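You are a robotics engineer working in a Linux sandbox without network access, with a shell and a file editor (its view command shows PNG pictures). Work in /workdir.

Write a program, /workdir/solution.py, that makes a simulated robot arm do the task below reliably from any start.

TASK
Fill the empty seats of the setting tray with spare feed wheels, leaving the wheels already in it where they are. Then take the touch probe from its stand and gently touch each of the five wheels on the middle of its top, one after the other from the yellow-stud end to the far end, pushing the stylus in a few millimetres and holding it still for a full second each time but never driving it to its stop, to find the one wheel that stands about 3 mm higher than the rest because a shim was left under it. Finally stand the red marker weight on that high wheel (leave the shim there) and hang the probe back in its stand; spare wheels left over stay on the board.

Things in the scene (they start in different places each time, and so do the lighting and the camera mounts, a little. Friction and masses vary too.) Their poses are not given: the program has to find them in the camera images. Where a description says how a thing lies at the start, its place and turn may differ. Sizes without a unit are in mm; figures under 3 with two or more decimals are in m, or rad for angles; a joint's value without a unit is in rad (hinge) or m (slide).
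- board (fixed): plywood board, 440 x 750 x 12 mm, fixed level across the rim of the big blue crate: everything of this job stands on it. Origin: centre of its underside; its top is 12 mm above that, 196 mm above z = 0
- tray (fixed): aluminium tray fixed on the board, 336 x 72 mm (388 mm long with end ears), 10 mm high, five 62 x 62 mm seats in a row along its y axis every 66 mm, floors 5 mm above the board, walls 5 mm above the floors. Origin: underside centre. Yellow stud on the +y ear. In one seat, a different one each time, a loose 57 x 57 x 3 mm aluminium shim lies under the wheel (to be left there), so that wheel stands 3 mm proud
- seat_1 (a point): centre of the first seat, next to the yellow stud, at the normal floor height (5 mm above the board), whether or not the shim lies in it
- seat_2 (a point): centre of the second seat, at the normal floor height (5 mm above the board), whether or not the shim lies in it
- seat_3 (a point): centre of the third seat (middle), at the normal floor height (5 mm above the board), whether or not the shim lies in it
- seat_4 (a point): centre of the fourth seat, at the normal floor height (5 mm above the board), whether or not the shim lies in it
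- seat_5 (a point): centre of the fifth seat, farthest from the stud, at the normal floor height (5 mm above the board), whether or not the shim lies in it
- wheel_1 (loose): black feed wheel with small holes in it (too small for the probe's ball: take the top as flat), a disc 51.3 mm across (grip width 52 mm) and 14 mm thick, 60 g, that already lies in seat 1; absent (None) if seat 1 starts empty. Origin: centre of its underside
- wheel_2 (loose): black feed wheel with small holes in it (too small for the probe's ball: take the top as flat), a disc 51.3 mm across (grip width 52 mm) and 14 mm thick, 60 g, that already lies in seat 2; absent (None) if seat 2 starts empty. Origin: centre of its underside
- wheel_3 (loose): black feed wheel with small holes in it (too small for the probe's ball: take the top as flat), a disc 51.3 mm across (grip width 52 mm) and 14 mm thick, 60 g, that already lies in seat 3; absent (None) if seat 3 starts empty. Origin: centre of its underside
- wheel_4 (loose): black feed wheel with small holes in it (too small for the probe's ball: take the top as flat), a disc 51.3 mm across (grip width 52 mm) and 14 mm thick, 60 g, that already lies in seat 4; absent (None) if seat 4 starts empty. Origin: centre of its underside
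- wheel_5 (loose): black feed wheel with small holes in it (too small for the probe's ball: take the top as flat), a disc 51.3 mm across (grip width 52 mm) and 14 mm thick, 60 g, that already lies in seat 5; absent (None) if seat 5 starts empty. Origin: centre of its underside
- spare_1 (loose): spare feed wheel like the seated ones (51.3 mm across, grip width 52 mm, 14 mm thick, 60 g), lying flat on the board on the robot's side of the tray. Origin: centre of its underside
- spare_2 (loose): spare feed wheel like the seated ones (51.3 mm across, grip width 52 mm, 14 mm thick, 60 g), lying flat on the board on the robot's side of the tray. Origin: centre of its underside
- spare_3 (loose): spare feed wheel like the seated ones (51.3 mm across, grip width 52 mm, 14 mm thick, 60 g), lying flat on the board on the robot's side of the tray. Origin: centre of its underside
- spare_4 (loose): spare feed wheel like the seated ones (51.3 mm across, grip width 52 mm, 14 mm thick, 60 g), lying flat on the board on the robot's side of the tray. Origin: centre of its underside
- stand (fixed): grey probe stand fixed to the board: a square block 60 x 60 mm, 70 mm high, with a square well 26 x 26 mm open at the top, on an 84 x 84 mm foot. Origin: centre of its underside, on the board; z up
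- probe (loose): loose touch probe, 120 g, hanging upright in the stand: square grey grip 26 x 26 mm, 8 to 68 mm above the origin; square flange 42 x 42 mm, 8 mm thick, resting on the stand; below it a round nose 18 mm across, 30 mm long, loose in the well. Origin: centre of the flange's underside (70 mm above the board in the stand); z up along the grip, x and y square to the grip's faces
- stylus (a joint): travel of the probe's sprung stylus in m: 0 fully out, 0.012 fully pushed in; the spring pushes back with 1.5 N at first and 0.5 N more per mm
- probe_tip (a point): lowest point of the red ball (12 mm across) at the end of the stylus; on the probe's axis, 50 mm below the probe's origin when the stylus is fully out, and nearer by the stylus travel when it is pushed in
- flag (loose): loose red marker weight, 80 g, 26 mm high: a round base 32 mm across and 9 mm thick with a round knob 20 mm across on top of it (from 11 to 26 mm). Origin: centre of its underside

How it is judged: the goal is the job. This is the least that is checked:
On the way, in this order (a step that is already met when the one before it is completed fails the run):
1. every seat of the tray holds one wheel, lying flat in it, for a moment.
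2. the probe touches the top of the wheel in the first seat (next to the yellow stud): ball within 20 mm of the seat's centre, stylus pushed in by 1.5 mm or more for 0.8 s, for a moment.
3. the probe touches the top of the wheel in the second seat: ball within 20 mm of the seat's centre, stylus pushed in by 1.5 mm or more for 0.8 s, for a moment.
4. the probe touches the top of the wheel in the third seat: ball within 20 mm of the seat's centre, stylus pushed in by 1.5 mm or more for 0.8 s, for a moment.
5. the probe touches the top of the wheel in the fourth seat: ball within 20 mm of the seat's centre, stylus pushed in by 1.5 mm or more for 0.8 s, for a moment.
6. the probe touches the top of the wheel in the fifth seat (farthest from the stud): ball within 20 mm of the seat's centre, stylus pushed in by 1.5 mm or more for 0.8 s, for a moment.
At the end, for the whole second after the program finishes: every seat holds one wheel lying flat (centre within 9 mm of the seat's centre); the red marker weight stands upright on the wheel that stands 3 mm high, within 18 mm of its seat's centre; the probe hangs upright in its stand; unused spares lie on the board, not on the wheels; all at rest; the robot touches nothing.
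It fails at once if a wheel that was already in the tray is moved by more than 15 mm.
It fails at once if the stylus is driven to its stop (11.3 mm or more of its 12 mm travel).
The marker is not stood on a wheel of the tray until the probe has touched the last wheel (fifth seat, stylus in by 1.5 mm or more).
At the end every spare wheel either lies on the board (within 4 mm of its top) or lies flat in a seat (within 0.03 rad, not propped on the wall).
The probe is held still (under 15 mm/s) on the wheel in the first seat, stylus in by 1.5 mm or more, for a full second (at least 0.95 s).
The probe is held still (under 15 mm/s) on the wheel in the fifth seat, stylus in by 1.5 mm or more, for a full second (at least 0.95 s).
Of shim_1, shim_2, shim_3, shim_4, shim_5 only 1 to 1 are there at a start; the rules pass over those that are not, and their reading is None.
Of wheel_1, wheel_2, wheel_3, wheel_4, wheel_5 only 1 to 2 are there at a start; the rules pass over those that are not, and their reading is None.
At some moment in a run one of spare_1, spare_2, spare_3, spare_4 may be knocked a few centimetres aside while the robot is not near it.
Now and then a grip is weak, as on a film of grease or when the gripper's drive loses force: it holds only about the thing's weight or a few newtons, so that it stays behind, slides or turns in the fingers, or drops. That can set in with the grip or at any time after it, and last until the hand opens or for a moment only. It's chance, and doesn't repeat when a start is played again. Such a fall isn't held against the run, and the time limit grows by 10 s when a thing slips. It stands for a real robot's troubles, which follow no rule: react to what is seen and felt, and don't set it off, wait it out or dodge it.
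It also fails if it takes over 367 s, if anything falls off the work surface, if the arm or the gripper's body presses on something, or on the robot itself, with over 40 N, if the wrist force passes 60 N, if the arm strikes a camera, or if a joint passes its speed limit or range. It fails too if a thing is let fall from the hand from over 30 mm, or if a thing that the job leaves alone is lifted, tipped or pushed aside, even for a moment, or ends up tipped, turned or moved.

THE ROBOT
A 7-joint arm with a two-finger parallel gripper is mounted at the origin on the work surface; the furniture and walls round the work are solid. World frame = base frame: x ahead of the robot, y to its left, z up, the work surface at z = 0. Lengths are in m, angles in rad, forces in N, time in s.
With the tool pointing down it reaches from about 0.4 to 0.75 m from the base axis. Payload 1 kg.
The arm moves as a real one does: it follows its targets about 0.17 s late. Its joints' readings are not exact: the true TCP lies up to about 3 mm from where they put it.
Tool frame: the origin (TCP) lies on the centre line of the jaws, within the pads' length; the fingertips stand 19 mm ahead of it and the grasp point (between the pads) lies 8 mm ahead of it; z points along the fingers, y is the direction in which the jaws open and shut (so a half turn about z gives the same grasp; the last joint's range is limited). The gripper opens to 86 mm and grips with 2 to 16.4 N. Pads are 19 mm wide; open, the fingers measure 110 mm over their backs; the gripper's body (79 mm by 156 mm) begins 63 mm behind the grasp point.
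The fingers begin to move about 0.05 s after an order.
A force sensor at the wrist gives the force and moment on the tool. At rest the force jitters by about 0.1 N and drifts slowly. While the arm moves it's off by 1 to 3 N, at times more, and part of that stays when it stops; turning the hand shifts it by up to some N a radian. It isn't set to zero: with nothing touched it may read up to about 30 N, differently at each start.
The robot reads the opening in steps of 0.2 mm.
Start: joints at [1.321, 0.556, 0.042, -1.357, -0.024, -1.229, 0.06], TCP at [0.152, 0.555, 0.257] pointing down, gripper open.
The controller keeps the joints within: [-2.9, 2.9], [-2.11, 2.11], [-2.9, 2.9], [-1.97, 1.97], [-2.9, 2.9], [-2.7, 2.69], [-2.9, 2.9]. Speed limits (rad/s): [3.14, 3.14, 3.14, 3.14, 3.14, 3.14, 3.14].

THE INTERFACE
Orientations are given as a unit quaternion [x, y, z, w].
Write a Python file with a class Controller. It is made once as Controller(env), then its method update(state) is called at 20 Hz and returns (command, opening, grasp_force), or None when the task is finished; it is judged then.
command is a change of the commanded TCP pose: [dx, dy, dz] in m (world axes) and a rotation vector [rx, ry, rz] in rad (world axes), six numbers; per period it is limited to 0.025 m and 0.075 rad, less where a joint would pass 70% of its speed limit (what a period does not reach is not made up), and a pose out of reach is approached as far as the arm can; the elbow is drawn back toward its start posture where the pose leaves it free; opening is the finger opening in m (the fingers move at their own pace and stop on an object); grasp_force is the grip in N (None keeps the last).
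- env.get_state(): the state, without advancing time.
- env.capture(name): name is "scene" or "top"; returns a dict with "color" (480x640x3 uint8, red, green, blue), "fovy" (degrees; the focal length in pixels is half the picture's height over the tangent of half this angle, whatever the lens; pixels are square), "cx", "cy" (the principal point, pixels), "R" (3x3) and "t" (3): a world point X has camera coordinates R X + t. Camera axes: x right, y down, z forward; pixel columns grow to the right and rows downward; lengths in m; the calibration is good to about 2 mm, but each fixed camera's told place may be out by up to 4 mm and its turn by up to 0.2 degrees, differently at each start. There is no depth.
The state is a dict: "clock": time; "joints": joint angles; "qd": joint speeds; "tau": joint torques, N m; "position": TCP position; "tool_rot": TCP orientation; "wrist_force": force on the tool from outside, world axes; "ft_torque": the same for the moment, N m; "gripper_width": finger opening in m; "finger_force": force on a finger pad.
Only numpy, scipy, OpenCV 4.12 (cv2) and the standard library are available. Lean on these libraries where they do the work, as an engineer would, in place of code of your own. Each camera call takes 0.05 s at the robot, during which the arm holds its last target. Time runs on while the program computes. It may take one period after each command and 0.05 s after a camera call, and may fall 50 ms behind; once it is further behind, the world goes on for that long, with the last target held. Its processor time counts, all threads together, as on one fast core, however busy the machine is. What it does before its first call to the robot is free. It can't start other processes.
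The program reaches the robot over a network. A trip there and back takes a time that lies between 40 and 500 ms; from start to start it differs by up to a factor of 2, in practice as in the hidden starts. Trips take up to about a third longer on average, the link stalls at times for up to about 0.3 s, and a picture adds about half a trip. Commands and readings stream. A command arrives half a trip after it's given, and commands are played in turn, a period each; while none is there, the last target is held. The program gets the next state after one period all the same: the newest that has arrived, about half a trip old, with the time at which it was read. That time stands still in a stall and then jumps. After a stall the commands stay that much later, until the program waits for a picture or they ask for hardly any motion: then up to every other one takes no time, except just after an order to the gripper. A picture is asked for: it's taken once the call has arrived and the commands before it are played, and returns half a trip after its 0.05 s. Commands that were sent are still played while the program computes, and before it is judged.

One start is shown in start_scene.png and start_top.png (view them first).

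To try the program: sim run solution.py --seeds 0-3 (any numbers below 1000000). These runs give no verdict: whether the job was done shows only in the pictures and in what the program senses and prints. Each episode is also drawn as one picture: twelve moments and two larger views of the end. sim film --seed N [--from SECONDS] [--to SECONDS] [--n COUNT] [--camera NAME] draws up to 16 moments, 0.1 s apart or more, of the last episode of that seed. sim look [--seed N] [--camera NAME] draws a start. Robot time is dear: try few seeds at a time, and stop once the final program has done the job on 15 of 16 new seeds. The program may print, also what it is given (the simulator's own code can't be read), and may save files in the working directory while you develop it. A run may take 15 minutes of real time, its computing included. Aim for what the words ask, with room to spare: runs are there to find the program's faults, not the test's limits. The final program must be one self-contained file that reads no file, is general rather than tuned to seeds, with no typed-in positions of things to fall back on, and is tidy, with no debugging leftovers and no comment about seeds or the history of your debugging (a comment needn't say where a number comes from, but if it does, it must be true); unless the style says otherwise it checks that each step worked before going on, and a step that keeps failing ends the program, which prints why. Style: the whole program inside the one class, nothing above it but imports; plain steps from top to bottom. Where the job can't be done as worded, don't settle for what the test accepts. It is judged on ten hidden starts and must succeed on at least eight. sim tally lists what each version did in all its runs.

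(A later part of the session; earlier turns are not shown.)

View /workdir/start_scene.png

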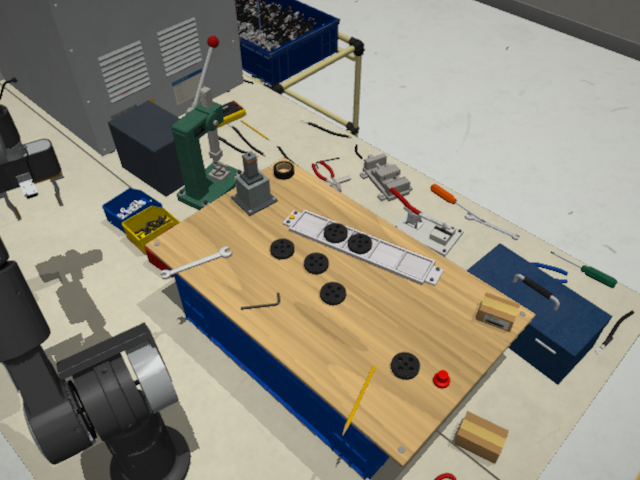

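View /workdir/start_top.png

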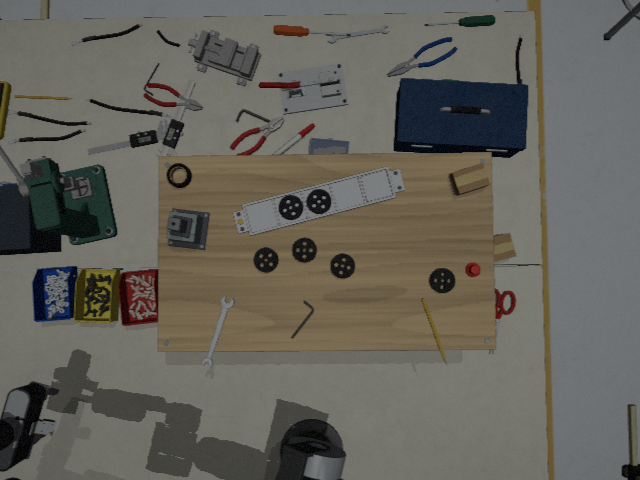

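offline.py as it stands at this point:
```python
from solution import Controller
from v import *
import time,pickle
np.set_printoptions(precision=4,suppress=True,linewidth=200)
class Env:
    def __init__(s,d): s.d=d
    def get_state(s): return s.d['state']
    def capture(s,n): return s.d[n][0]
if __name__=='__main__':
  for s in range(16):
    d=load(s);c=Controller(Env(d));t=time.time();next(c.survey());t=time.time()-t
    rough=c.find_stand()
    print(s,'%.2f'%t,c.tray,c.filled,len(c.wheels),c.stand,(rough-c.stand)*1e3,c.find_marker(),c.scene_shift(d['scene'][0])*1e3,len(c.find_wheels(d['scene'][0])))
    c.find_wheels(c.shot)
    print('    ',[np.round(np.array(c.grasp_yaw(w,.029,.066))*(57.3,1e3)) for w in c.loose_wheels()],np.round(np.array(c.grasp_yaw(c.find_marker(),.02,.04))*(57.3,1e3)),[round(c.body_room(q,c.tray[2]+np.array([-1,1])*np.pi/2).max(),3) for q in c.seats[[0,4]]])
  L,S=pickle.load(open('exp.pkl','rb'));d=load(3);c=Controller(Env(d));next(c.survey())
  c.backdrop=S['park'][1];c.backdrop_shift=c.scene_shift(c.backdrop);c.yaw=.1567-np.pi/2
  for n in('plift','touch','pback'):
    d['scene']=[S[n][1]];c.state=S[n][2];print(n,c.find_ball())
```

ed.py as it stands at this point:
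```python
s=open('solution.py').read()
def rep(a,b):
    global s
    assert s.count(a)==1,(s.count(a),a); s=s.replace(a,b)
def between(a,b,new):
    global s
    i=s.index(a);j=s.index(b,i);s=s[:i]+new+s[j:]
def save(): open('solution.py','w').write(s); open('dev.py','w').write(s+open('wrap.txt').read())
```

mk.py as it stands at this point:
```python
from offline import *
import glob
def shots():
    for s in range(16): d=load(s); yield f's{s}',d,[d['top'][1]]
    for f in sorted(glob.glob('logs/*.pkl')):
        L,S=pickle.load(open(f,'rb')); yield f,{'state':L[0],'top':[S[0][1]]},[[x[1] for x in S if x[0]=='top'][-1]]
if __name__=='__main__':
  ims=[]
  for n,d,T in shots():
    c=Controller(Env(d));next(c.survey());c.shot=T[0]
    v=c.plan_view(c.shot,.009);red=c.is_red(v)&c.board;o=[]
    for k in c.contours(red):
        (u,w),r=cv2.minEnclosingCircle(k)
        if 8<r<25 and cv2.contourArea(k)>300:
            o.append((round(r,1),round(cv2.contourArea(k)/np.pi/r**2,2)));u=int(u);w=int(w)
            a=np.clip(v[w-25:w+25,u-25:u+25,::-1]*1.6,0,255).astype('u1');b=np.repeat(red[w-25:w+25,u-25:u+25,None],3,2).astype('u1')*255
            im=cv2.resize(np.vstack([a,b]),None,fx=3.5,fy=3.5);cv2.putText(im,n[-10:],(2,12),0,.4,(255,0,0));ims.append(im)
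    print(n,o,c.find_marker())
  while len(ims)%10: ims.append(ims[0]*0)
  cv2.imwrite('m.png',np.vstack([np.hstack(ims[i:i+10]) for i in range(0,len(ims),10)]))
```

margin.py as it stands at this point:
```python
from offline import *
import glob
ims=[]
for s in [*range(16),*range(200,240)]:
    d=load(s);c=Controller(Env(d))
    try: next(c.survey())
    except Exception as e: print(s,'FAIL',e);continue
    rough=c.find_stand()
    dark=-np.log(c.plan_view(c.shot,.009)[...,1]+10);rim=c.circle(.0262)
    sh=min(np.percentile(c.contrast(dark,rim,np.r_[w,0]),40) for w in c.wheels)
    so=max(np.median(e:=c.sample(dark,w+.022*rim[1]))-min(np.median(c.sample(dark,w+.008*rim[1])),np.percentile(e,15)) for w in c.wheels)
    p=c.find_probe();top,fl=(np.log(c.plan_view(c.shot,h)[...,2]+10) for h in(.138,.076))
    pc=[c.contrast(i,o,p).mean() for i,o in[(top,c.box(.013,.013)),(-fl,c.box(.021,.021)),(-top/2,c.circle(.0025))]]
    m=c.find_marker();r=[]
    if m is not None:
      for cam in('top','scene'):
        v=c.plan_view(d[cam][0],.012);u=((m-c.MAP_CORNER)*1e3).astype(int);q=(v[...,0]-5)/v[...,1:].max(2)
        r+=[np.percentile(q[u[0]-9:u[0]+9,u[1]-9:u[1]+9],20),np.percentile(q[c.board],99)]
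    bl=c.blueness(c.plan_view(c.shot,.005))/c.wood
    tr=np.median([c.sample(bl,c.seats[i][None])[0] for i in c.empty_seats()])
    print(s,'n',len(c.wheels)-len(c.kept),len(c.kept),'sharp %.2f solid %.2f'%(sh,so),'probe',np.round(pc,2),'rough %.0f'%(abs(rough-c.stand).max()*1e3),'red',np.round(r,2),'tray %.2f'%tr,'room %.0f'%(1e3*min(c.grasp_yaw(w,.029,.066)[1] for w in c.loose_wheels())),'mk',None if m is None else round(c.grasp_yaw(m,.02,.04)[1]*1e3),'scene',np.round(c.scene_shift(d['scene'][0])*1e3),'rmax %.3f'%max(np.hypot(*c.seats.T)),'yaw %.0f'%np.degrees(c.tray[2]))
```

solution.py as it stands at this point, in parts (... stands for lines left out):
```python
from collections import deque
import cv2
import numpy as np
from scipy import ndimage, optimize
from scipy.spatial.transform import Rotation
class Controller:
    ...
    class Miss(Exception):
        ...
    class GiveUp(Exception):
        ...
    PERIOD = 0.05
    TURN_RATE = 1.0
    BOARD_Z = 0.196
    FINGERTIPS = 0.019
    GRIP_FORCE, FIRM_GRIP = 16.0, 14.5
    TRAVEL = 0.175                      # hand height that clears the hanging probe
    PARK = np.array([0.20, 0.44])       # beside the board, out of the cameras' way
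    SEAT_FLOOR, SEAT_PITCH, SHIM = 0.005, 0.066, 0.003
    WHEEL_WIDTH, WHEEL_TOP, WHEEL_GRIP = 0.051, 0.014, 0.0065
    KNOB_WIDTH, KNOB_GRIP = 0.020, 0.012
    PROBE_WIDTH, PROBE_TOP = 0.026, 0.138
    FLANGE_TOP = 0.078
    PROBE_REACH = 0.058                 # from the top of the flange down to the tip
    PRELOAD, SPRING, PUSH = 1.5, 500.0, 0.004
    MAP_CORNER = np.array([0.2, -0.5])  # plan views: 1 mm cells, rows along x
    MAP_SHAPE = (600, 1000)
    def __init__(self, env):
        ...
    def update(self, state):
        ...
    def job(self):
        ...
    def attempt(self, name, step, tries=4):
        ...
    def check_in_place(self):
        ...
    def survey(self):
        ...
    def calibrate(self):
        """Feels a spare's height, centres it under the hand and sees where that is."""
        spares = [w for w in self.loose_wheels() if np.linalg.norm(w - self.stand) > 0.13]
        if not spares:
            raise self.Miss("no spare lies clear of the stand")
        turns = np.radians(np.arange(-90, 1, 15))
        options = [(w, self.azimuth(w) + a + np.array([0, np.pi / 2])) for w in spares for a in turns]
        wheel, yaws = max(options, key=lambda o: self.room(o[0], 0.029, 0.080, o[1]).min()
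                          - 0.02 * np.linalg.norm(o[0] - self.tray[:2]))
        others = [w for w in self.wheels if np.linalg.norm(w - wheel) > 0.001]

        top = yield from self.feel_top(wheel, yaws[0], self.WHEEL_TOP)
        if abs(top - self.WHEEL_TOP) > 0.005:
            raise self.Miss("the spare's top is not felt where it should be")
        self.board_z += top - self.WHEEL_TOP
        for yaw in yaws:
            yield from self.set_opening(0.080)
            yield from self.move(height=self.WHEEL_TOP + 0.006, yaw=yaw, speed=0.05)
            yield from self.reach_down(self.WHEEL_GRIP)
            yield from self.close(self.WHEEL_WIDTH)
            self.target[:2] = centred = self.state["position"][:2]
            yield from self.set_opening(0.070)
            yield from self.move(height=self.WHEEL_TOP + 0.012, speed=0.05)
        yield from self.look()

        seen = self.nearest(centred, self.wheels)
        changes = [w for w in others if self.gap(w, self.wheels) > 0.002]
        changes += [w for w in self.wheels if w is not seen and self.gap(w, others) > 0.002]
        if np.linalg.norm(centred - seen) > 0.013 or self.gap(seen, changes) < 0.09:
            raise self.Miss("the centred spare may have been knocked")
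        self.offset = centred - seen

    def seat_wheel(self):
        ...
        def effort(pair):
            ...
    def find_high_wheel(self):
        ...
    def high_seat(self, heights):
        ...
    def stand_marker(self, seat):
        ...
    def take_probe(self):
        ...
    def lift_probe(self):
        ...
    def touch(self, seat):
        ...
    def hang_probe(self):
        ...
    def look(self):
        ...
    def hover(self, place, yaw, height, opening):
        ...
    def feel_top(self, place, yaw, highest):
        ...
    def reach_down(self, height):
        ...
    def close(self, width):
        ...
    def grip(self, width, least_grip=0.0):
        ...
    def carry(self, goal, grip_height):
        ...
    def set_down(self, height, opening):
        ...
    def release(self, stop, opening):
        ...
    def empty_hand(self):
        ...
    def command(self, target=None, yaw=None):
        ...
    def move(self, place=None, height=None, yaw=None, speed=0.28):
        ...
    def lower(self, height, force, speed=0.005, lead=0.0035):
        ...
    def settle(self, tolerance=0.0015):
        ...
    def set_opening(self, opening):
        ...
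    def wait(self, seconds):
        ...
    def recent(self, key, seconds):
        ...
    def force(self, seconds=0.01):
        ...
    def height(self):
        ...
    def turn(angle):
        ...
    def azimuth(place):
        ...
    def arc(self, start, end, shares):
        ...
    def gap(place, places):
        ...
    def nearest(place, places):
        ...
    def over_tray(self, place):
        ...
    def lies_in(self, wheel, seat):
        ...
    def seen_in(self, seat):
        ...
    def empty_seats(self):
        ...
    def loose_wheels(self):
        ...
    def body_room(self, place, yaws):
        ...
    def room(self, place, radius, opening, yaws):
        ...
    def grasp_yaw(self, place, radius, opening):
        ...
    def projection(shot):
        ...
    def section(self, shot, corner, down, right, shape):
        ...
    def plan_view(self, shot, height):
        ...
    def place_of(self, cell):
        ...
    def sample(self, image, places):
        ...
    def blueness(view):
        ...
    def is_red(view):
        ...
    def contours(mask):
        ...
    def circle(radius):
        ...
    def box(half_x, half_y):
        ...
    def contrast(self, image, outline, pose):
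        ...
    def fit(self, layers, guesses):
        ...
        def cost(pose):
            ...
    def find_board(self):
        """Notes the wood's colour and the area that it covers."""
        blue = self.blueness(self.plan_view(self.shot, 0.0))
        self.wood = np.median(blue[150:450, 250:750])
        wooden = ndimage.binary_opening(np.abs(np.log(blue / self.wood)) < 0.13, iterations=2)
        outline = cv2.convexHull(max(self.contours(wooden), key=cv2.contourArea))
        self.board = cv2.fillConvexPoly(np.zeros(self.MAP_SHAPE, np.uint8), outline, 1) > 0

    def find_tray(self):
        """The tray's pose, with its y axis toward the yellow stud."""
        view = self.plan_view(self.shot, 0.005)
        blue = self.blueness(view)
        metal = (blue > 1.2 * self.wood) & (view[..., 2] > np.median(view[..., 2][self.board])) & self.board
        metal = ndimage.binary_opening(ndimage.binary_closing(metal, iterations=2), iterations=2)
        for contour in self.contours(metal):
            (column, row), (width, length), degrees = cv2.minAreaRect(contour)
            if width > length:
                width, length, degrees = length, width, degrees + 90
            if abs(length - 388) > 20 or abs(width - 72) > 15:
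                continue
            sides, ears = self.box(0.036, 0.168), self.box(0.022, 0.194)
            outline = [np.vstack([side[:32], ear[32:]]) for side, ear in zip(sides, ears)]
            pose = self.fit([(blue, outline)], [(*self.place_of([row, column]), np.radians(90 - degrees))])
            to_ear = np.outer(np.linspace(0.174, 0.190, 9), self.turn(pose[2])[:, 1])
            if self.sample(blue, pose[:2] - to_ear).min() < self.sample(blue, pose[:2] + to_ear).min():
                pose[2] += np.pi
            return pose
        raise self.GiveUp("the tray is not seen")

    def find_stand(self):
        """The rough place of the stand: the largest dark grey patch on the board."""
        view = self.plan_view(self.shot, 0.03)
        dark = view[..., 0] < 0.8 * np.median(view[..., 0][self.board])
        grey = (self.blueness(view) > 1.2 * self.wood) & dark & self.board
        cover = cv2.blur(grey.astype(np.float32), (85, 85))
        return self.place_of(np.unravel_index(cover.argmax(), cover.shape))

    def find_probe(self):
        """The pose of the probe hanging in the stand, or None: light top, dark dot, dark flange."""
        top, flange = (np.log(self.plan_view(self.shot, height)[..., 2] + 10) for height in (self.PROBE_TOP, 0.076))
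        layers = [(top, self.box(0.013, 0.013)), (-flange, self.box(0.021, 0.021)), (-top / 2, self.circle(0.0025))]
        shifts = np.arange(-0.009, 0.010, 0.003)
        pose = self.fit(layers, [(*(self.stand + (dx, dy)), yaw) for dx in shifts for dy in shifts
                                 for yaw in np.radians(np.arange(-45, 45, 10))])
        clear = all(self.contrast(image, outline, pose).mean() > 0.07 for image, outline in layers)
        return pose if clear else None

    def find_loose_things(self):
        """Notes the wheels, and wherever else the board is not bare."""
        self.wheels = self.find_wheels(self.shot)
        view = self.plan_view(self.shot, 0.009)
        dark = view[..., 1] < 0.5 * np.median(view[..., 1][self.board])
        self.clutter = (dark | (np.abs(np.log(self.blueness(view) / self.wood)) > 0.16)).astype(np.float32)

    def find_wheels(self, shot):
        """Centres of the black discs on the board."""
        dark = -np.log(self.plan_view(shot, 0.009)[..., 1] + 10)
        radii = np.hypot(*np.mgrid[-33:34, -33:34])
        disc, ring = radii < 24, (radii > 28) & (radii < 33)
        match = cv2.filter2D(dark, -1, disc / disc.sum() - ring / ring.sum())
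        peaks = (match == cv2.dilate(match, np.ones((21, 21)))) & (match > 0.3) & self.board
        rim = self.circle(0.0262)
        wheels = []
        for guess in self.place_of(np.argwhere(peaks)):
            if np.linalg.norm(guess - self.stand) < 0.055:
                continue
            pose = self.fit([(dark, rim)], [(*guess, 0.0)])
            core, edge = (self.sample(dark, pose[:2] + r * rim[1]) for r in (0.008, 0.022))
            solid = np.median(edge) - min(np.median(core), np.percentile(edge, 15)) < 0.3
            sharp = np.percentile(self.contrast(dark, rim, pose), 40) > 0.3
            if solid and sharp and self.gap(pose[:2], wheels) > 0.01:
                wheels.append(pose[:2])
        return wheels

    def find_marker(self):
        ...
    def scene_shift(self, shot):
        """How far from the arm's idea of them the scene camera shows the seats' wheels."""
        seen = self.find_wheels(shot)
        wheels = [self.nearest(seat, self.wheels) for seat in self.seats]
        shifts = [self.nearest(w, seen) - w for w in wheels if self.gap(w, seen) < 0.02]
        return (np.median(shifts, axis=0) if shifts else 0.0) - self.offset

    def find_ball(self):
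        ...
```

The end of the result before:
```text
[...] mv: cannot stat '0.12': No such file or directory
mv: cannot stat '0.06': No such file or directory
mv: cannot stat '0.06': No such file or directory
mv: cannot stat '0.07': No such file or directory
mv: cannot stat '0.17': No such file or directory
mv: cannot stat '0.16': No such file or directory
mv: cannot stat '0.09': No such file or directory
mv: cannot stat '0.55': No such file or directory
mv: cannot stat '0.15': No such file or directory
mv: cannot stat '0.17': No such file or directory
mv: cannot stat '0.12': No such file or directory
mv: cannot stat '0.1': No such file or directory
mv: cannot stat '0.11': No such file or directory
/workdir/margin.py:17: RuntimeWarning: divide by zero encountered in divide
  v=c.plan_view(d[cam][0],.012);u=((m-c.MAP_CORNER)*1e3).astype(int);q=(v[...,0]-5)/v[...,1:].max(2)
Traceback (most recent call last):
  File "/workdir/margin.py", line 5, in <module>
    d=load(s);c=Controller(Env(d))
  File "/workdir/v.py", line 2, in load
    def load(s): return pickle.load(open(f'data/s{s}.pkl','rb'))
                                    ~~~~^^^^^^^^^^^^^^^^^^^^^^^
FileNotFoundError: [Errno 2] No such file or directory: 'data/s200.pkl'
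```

```bash
cd /workdir; while read -r line; do s=$(echo "$line" | grep -oP 'seed \K\d+'); f=$(echo "$line" | grep -oP 'data/\S+'); [ -f $f ] && mv $f data/s$s.pkl; done < /tmp/l; sed -i 's/\[\*range(16),\*range(200,240)\]/range(200,240)/' margin.py; python3 margin.py 2>&1 | grep -v -e Warn -e "v=c.plan"
cat > ball.py <<'E'
from offline import *
import glob
from scipy.spatial.transform import Rotation as R
for f in sorted(glob.glob('logs/*.pkl')):
    L,S=pickle.load(open(f,'rb'));sc=[x for x in S if x[0]=='scene']
    if not sc: continue
    d={'state':L[0],'top':[S[0][1]]};c=Controller(Env(d));next(c.survey());c.backdrop=sc[0][1];c.backdrop_shift=c.scene_shift(c.backdrop);o=[]
    for n,sh,st in sc[1:]:
        if st['position'][1]>.4: continue
        d['scene']=[sh];c.state=st;c.yaw=R.from_quat(st['tool_rot']).as_euler('xyz')[2]
        A=[];orig=Controller.is_red
        c.is_red=lambda v:(A.append(int(orig(v).sum())),orig(v))[1]
        b=c.find_ball();o.append((None if b is None else np.round(b*1e3).astype(int).tolist(),A))
    print(f,o)
E
python3 ball.py
```

```text
200 n 4 1 sharp 0.95 solid 0.13 probe [0.29 0.32 0.35] rough 3 red [ 3.58  1.16 16.19  1.25] tray 1.31 room 14 mk 15 scene [3. 5.] rmax 0.637 yaw -9
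201 n 4 2 sharp 0.85 solid 0.11 probe [0.31 0.31 0.35] rough 3 red [ 2.81  1.16 13.12  1.24] tray 1.35 room 15 mk 15 scene [ 1. -2.] rmax 0.657 yaw 3
202 n 4 2 sharp 0.80 solid 0.09 probe [0.33 0.32 0.39] rough 3 red [ 2.99  1.16 11.32  1.25] tray 1.42 room 15 mk 15 scene [-9. -1.] rmax 0.694 yaw 5
203 n 4 2 sharp 0.73 solid 0.08 probe [0.26 0.28 0.45] rough 4 red [3.9  1.2  1.7  1.31] tray 1.45 room 15 mk 15 scene [ 6. -7.] rmax 0.606 yaw -8
204 n 4 1 sharp 0.83 solid 0.09 probe [0.26 0.29 0.47] rough 4 red [ 3.61  1.15 17.17  1.25] tray 1.38 room 15 mk 15 scene [-4. -0.] rmax 0.645 yaw -8
205 n 4 1 sharp 0.87 solid 0.12 probe [0.2  0.27 0.32] rough 5 red [ 3.91  1.18 13.17  1.27] tray 1.44 room 15 mk 15 scene [7. 7.] rmax 0.632 yaw -9
206 n 4 2 sharp 0.50 solid 0.03 probe [0.21 0.21 0.24] rough 4 red [2.18 1.18 2.45 1.25] tray 1.40 room 15 mk 15 scene [-2.  1.] rmax 0.651 yaw -5
207 n 4 2 sharp 0.64 solid 0.12 probe [0.36 0.21 0.37] rough 4 red [ 3.76  1.17 12.31  1.25] tray 1.45 room 10 mk 15 scene [ 5. -4.] rmax 0.647 yaw 2
208 n 4 1 sharp 0.86 solid 0.08 probe [0.24 0.33 0.32] rough 4 red [3.48 1.18 2.65 1.25] tray 1.39 room 15 mk 15 scene [4. 0.] rmax 0.639 yaw 1
209 n 4 2 sharp 0.56 solid 0.04 probe [0.15 0.43 0.24] rough 3 red [2.88 1.17 9.07 1.28] tray 1.40 room 15 mk 15 scene [-2.  4.] rmax 0.629 yaw -14
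210 n 4 1 sharp 0.95 solid 0.12 probe [0.41 0.35 0.31] rough 3 red [2.75 1.22 3.74 1.32] tray 1.50 room 15 mk 15 scene [-3.  9.] rmax 0.684 yaw 3
211 n 4 1 sharp 0.77 solid 0.09 probe [0.21 0.24 0.46] rough 4 red [3.59 1.17 2.82 1.24] tray 1.41 room 15 mk 15 scene [-7. -6.] rmax 0.611 yaw 4
212 n 4 2 sharp 0.30 solid 0.04 probe [0.23 0.27 0.27] rough 4 red [2.56 1.18 4.78 1.27] tray 1.37 room 15 mk 15 scene [-5. -3.] rmax 0.673 yaw 8
213 n 4 2 sharp 0.50 solid 0.04 probe [0.28 0.34 0.26] rough 3 red [2.23 1.25 7.85 1.27] tray 1.49 room 15 mk 15 scene [-2. -7.] rmax 0.669 yaw -3
214 n 4 2 sharp 0.53 solid 0.03 probe [0.24 0.4  0.27] rough 2 red [ 2.02  1.16 12.4   1.28] tray 1.39 room 15 mk 15 scene [-3. -3.] rmax 0.642 yaw 11
215 n 4 1 sharp 0.77 solid 0.07 probe [0.35 0.3  0.33] rough 3 red [ 3.25  1.2  12.13  1.29] tray 1.36 room 15 mk 15 scene [ 2. -6.] rmax 0.665 yaw 10
216 n 4 2 sharp 0.77 solid 0.10 probe [0.33 0.32 0.35] rough 4 red [3.56 1.19 3.54 1.25] tray 1.44 room 15 mk 15 scene [8. 1.] rmax 0.651 yaw 3
217 n 4 2 sharp 0.92 solid 0.14 probe [0.11 0.15 0.15] rough 3 red [ 3.2   1.16 10.42  1.27] tray 1.39 room 15 mk 15 scene [-4. -2.] rmax 0.668 yaw 5
218 n 4 1 sharp 0.76 solid 0.11 probe [0.25 0.29 0.44] rough 4 red [ 4.09  1.15 18.61  1.26] tray 1.38 room 15 mk 15 scene [1. 4.] rmax 0.634 yaw 4
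219 n 4 1 sharp 0.30 solid 0.12 probe [0.27 0.2  0.28] rough 3 red [2.36 1.19 2.26 1.26] tray 1.41 room 15 mk 15 scene [-9. -6.] rmax 0.681 yaw 14
220 n 4 1 sharp 0.43 solid 0.04 probe [0.16 0.22 0.22] rough 3 red [2.56 1.19 8.91 1.28] tray 1.42 room 15 mk 15 scene [4. 0.] rmax 0.683 yaw 12
221 n 4 1 sharp 0.54 solid 0.06 probe [0.17 0.29 0.26] rough 3 red [2.43 1.29 1.87 1.21] tray 1.41 room 15 mk 15 scene [10. -4.] rmax 0.671 yaw 5
222 n 4 2 sharp 0.55 solid 0.04 probe [0.17 0.23 0.21] rough 1 red [ 1.9   1.75 11.39  1.24] tray 1.37 room 15 mk 15 scene [1. 1.] rmax 0.619 yaw 11
223 n 4 2 sharp 0.72 solid 0.07 probe [0.18 0.32 0.33] rough 4 red [3.7  1.17 2.02 1.24] tray 1.39 room 15 mk 15 scene [ -1. -10.] rmax 0.613 yaw -6
224 n 4 2 sharp 0.51 solid 0.04 probe [0.16 0.26 0.21] rough 3 red [ 2.    1.4  11.23  1.29] tray 1.43 room 15 mk 15 scene [-2. -0.] rmax 0.641 yaw -11
225 n 4 1 sharp 0.88 solid 0.12 probe [0.31 0.36 0.28] rough 3 red [ 3.27  1.19 14.99  1.3 ] tray 1.54 room 15 mk 14 scene [ 1. -5.] rmax 0.656 yaw -8
226 n 4 1 sharp 0.57 solid 0.05 probe [0.24 0.21 0.27] rough 5 red [ 2.28  1.2  16.63  1.34] tray 1.32 room 15 mk 15 scene [-0.  3.] rmax 0.677 yaw 9
227 n 4 1 sharp 0.55 solid 0.04 probe [0.16 0.3  0.27] rough 3 red [ 2.33  1.21 11.37  1.25] tray 1.40 room 15 mk 15 scene [-1. -5.] rmax 0.656 yaw -4
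228 n 4 2 sharp 0.56 solid 0.04 probe [0.27 0.29 0.27] rough 3 red [2.44 1.19 2.64 1.26] tray 1.41 room 15 mk 15 scene [-6.  0.] rmax 0.630 yaw -6
229 n 4 1 sharp 0.56 solid 0.05 probe [0.21 0.16 0.32] rough 4 red [2.5  1.2  2.84 1.3 ] tray 1.38 room 15 mk 15 scene [ 4. -6.] rmax 0.614 yaw -6
230 n 4 1 sharp 0.84 solid 0.11 probe [0.36 0.35 0.34] rough 3 red [2.75 1.19 3.63 1.28] tray 1.45 room 15 mk 15 scene [2. 3.] rmax 0.684 yaw 14
231 n 4 1 sharp 0.43 solid 0.03 probe [0.2  0.31 0.29] rough 2 red [2.16 1.44 5.89 1.25] tray 1.38 room 15 mk 15 scene [-6.  3.] rmax 0.674 yaw -3
232 n 4 2 sharp 0.94 solid 0.09 probe [0.3  0.37 0.33] rough 5 red [3.27 1.15 3.46 1.25] tray 1.37 room 15 mk 15 scene [3. 0.] rmax 0.620 yaw -7
233 n 4 2 sharp 0.72 solid 0.07 probe [0.28 0.24 0.47] rough 3 red [3.9  1.18 1.48 1.29] tray 1.39 room 15 mk 15 scene [ 8. -5.] rmax 0.653 yaw -2
234 n 4 1 sharp 0.76 solid 0.09 probe [0.16 0.23 0.41] rough 4 red [3.77 1.16 7.76 1.23] tray 1.40 room 15 mk 15 scene [11. 16.] rmax 0.657 yaw -6
235 n 4 1 sharp 0.55 solid 0.04 probe [0.28 0.3  0.31] rough 4 red [2.39 1.21 2.38 1.29] tray 1.39 room 15 mk 15 scene [-11.  -4.] rmax 0.668 yaw -11
236 n 4 2 sharp 0.83 solid 0.11 probe [0.44 0.24 0.4 ] rough 4 red [2.99 1.19 9.4  1.26] tray 1.47 room 15 mk 15 scene [1. 2.] rmax 0.681 yaw 7
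237 n 4 1 sharp 0.73 solid 0.08 probe [0.21 0.29 0.38] rough 5 red [ 3.37  1.2  12.23  1.26] tray 1.44 room 15 mk 15 scene [4. 1.] rmax 0.672 yaw 8
238 n 4 1 sharp 0.79 solid 0.12 probe [0.37 0.35 0.43] rough 4 red [3.26 1.16 1.64 1.22] tray 1.44 room 15 mk 15 scene [8. 1.] rmax 0.671 yaw 3
239 n 4 1 sharp 0.83 solid 0.11 probe [0.28 0.3  0.31] rough 2 red [ 3.08  1.18 15.19  1.27] tray 1.44 room 14 mk 15 scene [-3.  2.] rmax 0.671 yaw -3
logs/1b6a10.pkl [([1, -3], [166, 0]), ([-1, 0], [925, 792]), ([0, -2], [115, 0]), ([2, -2], [174, 0]), ([1, -3], [174, 0]), ([-1, -1], [126, 0]), ([-1, -1], [141, 0]), ([1, -4], [167, 0])]
logs/4f3bb6.pkl [([3, -4], [132, 0]), ([2, -4], [88, 0]), ([2, -5], [107, 0]), ([3, -4], [131, 0])]
logs/50efe0.pkl [([4, -8], [146, 0]), ([4, -7], [340, 221]), ([2, -7], [121, 0]), ([3, -7], [150, 0])]
logs/5abaa7.pkl [([3, -2], [131, 0]), ([2, -1], [121, 0]), ([2, -2], [113, 0]), ([3, -3], [127, 0])]
logs/5ea21e.pkl [([-1, 2], [139, 0]), ([-6, 3], [135, 0]), ([-5, 13], [133, 0]), ([-1, 12], [142, 0]), ([-1, 2], [142, 0]), ([-5, 3], [142, 0]), ([-3, 2], [123, 0]), ([-1, 3], [137, 0])]
logs/67fb87.pkl [([1, -7], [118, 0]), ([3, -8], [100, 0]), ([1, -7], [113, 0]), ([1, -7], [113, 0])]
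logs/8c1a60.pkl [([5, -7], [171, 0]), (None, [458, 489]), ([1, -5], [109, 0]), ([4, -6], [177, 0])]
logs/ea8901.pkl [([-6, 4], [170, 0]), ([-10, 3], [186, 0]), ([-8, 2], [144, 0]), ([-7, 3], [169, 0])]
```

```bash
cd /workdir; cat > t2.py <<'E'
from offline import *
ims=[]
for s in (212,219,217,234):
    d=load(s);c=Controller(Env(d));next(c.survey())
    im=cv2.convertScaleAbs(ortho(d['top'][0],.205),alpha=1.6)
    dark=-np.log(c.plan_view(c.shot,.009)[...,1]+10);rim=c.circle(.0262)
    for w in c.wheels:
        p=(int((.42-w[1])*1e3),int((.8-w[0])*1e3));cv2.circle(im,p,26,(0,255,0));cv2.putText(im,'%.2f'%np.percentile(c.contrast(dark,rim,np.r_[w,0]),40),(p[0]-15,p[1]+45),0,.5,(0,0,255))
    ims.append(im)
    if s==234: print(c.wheels,c.find_wheels(d['scene'][0]))
    if s==217:
        p=c.find_probe();print(p)
        z=cv2.convertScaleAbs(ortho(d['top'][0],.334,p[0]-.04,p[0]+.0399,p[1]-.04,p[1]+.0399,.0004),alpha=1.8);cv2.circle(z,(100,100),2,(0,255,0));im[-200:,320:520]=z
cv2.imwrite('m.png',np.vstack([np.hstack(ims[:2]),np.hstack(ims[2:])]))
E
python3 t2.py
```

View /workdir/m.png

```text
[ 0.5094 -0.2725  0.0998]
[array([ 0.399 , -0.1427]), array([ 0.442 , -0.0464]), array([0.4682, 0.15  ]), array([ 0.4993, -0.223 ]), array([ 0.6278, -0.079 ])] [array([ 0.4049, -0.1307]), array([ 0.4487, -0.0335]), array([0.4751, 0.1655]), array([ 0.507 , -0.2122]), array([ 0.6389, -0.063 ])]
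```

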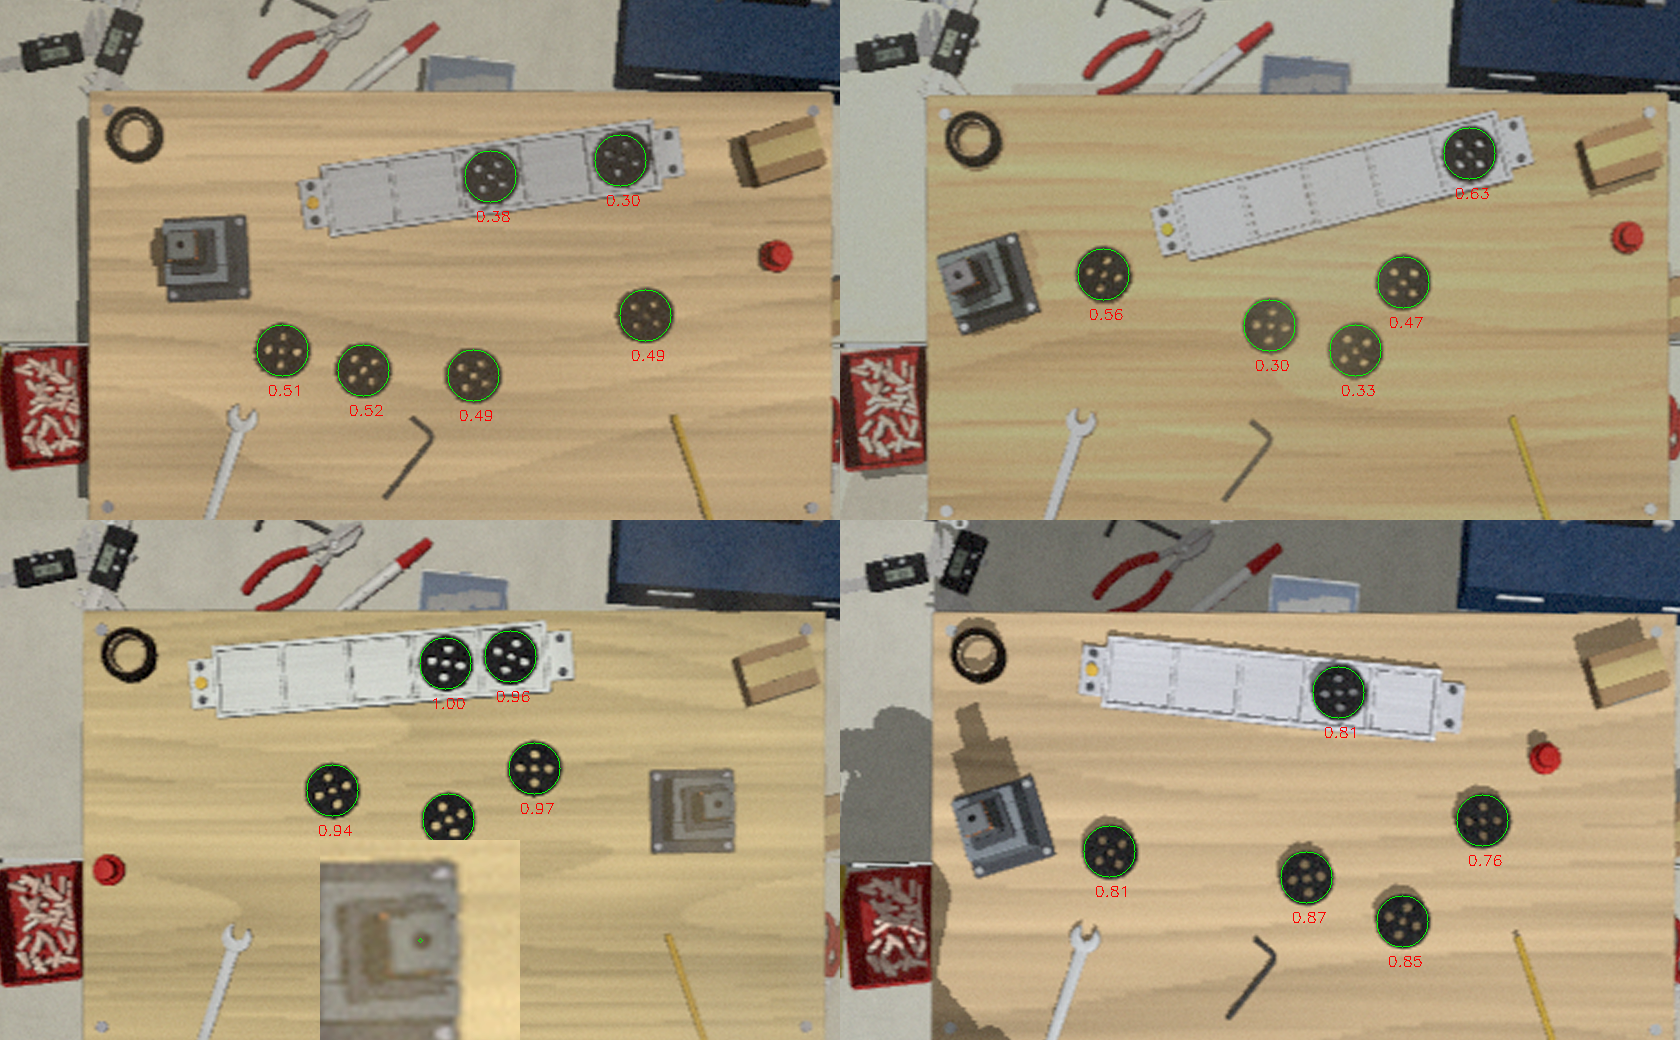

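```bash
cd /workdir; cp solution.py prev.py; python3 - <<'E'
from ed import *
between("    def find_tray(","    def find_probe(",'''    def greyness(self, view):
        """From 0 on wood, lit or shaded, to 1 on grey things on the board."""
        return np.clip((self.blueness(view) / self.wood - 1.04) / 0.12, 0, 1) * self.board

    def find_tray(self):
        """The tray's pose, with its y axis toward the yellow stud."""
        view = self.plan_view(self.shot, 0.005)
        grey = cv2.blur(self.greyness(view), (4, 4))[::4, ::4].astype(np.float32)
        cells = np.mgrid[-55:56, -55:56].transpose(1, 2, 0) * 0.004
        matches = []
        for yaw in np.radians(np.arange(-90, 90, 2)):
            local = np.abs(cells @ self.turn(yaw))
            bar, border = ((local < half).all(axis=2) for half in ((0.036, 0.190), (0.052, 0.206)))
            match = cv2.filter2D(grey, -1, (2.0 * bar - border) / bar.sum(), borderType=cv2.BORDER_CONSTANT)
            cell = np.unravel_index(match.argmax(), match.shape)
            matches.append((match.max(), *self.place_of(4 * np.array(cell)), yaw))
        quality, x, y, yaw = max(matches)
        if quality < 0.6:
            raise self.GiveUp("the tray is not seen")

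        blue = self.blueness(view)
        sides, ears = self.box(0.036, 0.168), self.box(0.022, 0.194)
        outline = [np.vstack([side[:32], ear[32:]]) for side, ear in zip(sides, ears)]
        shifts = np.arange(-0.009, 0.010, 0.003)
        pose = self.fit([(blue, outline)], [(x + dx, y + dy, yaw + turn) for dx in shifts for dy in shifts
                                            for turn in (-0.017, 0.0, 0.017)])
        to_ear = np.outer(np.linspace(0.174, 0.190, 9), self.turn(pose[2])[:, 1])
        if self.sample(blue, pose[:2] - to_ear).min() < self.sample(blue, pose[:2] + to_ear).min():
            pose[2] += np.pi
        return pose

    def find_stand(self):
        """The rough place of the stand: the largest grey patch beside the tray."""
        places = self.place_of(np.indices(self.MAP_SHAPE).transpose(1, 2, 0))
        on_tray = (np.abs((places - self.tray[:2]) @ self.turn(self.tray[2])) < (0.04, 0.2)).all(axis=2)
        view = self.plan_view(self.shot, 0.03)
        dark = view[..., 0] < 0.9 * np.median(view[..., 0][self.board])
        cover = cv2.blur(self.greyness(view) * (dark & ~on_tray), (85, 85))
        return self.place_of(np.unravel_index(cover.argmax(), cover.shape))

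''')
rep(".mean() > 0.07 for",".mean() > 0.05 for")
rep("(match > 0.3)","(match > 0.15)")
rep('''            solid = np.median(edge) - min(np.median(core), np.percentile(edge, 15)) < 0.3
            sharp = np.percentile(self.contrast(dark, rim, pose), 40) > 0.3
            if solid and sharp and self.gap(pose[:2], wheels) > 0.01:
''','''            weak, strong = np.percentile(self.contrast(dark, rim, pose), [30, 75])
            solid = np.median(edge) - min(np.median(core), np.percentile(edge, 15)) < 0.4 * strong
            if solid and weak > max(0.1, 0.3 * strong) and self.gap(pose[:2], wheels) > 0.01:
''')
rep('''        self.clutter = (dark | (np.abs(np.log(self.blueness(view) / self.wood)) > 0.16)).astype(np.float32)
''','''        self.clutter = (dark | (np.abs(np.log(self.blueness(view) / self.wood)) > 0.16)).astype(np.float32)
        for wheel in self.wheels:
            row, column = np.round((wheel - self.MAP_CORNER) * 1000)
            cv2.circle(self.clutter, (int(column), int(row)), 26, 1.0, cv2.FILLED)
''')
rep("self.gap(w, seen) < 0.02]","self.gap(w, seen) < 0.03]")
rep("centred - seen) > 0.013","centred - seen) > 0.016")
save()
E
cat > stress.py <<'E'
from offline import *
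import prev,glob,copy,sys
from multiprocessing import Pool
cv2.setNumThreads(1)
def run(s):
    d=load(s);r=prev.Controller(Env(d));next(r.survey());rm=r.find_marker();rng=np.random.default_rng(s);out=[]
    for mode in('plain','glare','shadow'):
        e=copy.deepcopy(d);im=e['top'][0]['color'].astype(float);Y,X=np.mgrid[:480,:640]
        spots=[r.stand,*r.seats[::2],*r.wheels[:2],rm];u=proj(e['top'][0],[*spots[rng.integers(len(spots))],.2])
        if mode=='glare':
            wood=np.median(im[200:330,200:450].reshape(-1,3),0);g=(.25*np.exp(-((X-u[0])**2+(Y-u[1])**2)/2/45**2))[...,None];im=im*(1-g)+g*wood*1.2
        if mode=='shadow':
            a=rng.uniform(0,3.14);m=(abs((X-u[0]-10)*np.cos(a)+(Y-u[1])*np.sin(a))<25).astype('f4');im*=1-.4*cv2.GaussianBlur(m,(0,0),.7)[...,None]
        e['top'][0]['color']=np.clip(im,0,255).astype('u1');c=Controller(Env(e));t=time.time()
        try: next(c.survey())
        except Exception as x: out.append(f'{mode} FAIL {x}');continue
        m=c.find_marker()
        err=[abs(c.seats-r.seats).max(),abs(c.stand-r.stand).max(),max(c.gap(w,c.wheels) for w in r.wheels),9 if m is None else abs(m-rm).max()]
        if max(err)>.0015 or len(c.wheels)!=len(r.wheels) or c.kept!=r.kept: out.append(f'{mode} {np.round(np.array(err)*1e3,1)} n {len(c.wheels)}/{len(r.wheels)} {[w.round(2) for w in c.wheels if c.gap(w,r.wheels)>.01]}')
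    return s,out,time.time()-t
def logs(f):
    L,S=pickle.load(open(f,'rb'));d={'state':L[0],'top':[S[0][1]]};c=Controller(Env(d));next(c.survey())
    return f,[len(c.find_wheels(x[1])) for x in S if x[0]=='top']
with Pool(4) as p:
    R=p.map(run,[*range(16),*range(200,240)])
    for s,o,t in R:
        if o: print(s,o)
    print('time',max(t for *_,t in R))
    for x in p.map(logs,sorted(glob.glob('logs/*.pkl'))): print(x)
L,S=pickle.load(open('exp.pkl','rb'));c=Controller(Env(load(3)));next(c.survey());c.shot=S['touch'][0];print('empty stand',c.find_probe())
E
OMP_NUM_THREADS=1 python3 stress.py
```

```text
10 ['shadow [  0.    0.  100.7   0. ] n 5/6 []']
14 ['shadow [ 0.   0.  97.2  0. ] n 5/6 []']
209 ['shadow [ 0.   0.  66.9  0. ] n 5/6 []']
211 ['plain [0. 0. 0. 0.] n 6/5 [array([ 0.63, -0.31])]', 'shadow [0.1 0.1 0.  0. ] n 6/5 [array([ 0.63, -0.31])]']
212 ['shadow [  0.    0.  157.1   0. ] n 5/6 []']
213 ['shadow [  0.    0.  132.8   0. ] n 5/6 []']
214 ['shadow [  0.    0.  104.7   0. ] n 5/6 []']
221 ['shadow FAIL too few wheels are seen']
222 ['shadow FAIL too few wheels are seen']
224 ['shadow FAIL too few wheels are seen']
227 ['shadow FAIL too few wheels are seen']
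228 ['shadow [ 0.   0.1 93.2  0. ] n 5/6 []']
time 2.2508625984191895
('logs/1b6a10.pkl', [6, 6, 6, 6, 6, 6, 6, 6])
('logs/4c35ea.pkl', [6, 6])
('logs/4f3bb6.pkl', [5, 5, 5, 5, 5, 5, 5, 5, 5, 5])
('logs/50efe0.pkl', [5, 5, 5, 5, 5, 5, 5, 5])
('logs/54107d.pkl', [5, 5])
('logs/5abaa7.pkl', [6, 6, 6, 6, 6, 6, 6, 6, 6])
('logs/5ea21e.pkl', [6, 6, 6, 6, 6, 6, 6, 6])
('logs/67fb87.pkl', [5, 5, 5, 5, 5, 5, 5, 5, 5, 5])
('logs/771804.pkl', [5, 5])
('logs/8c1a60.pkl', [6, 6, 6, 6, 6, 6, 6, 6, 6])
('logs/b50a9d.pkl', [5, 5, 5, 5])
('logs/ea8901.pkl', [5, 5, 5, 5, 5, 5, 5, 5, 5, 5])
empty stand None
```

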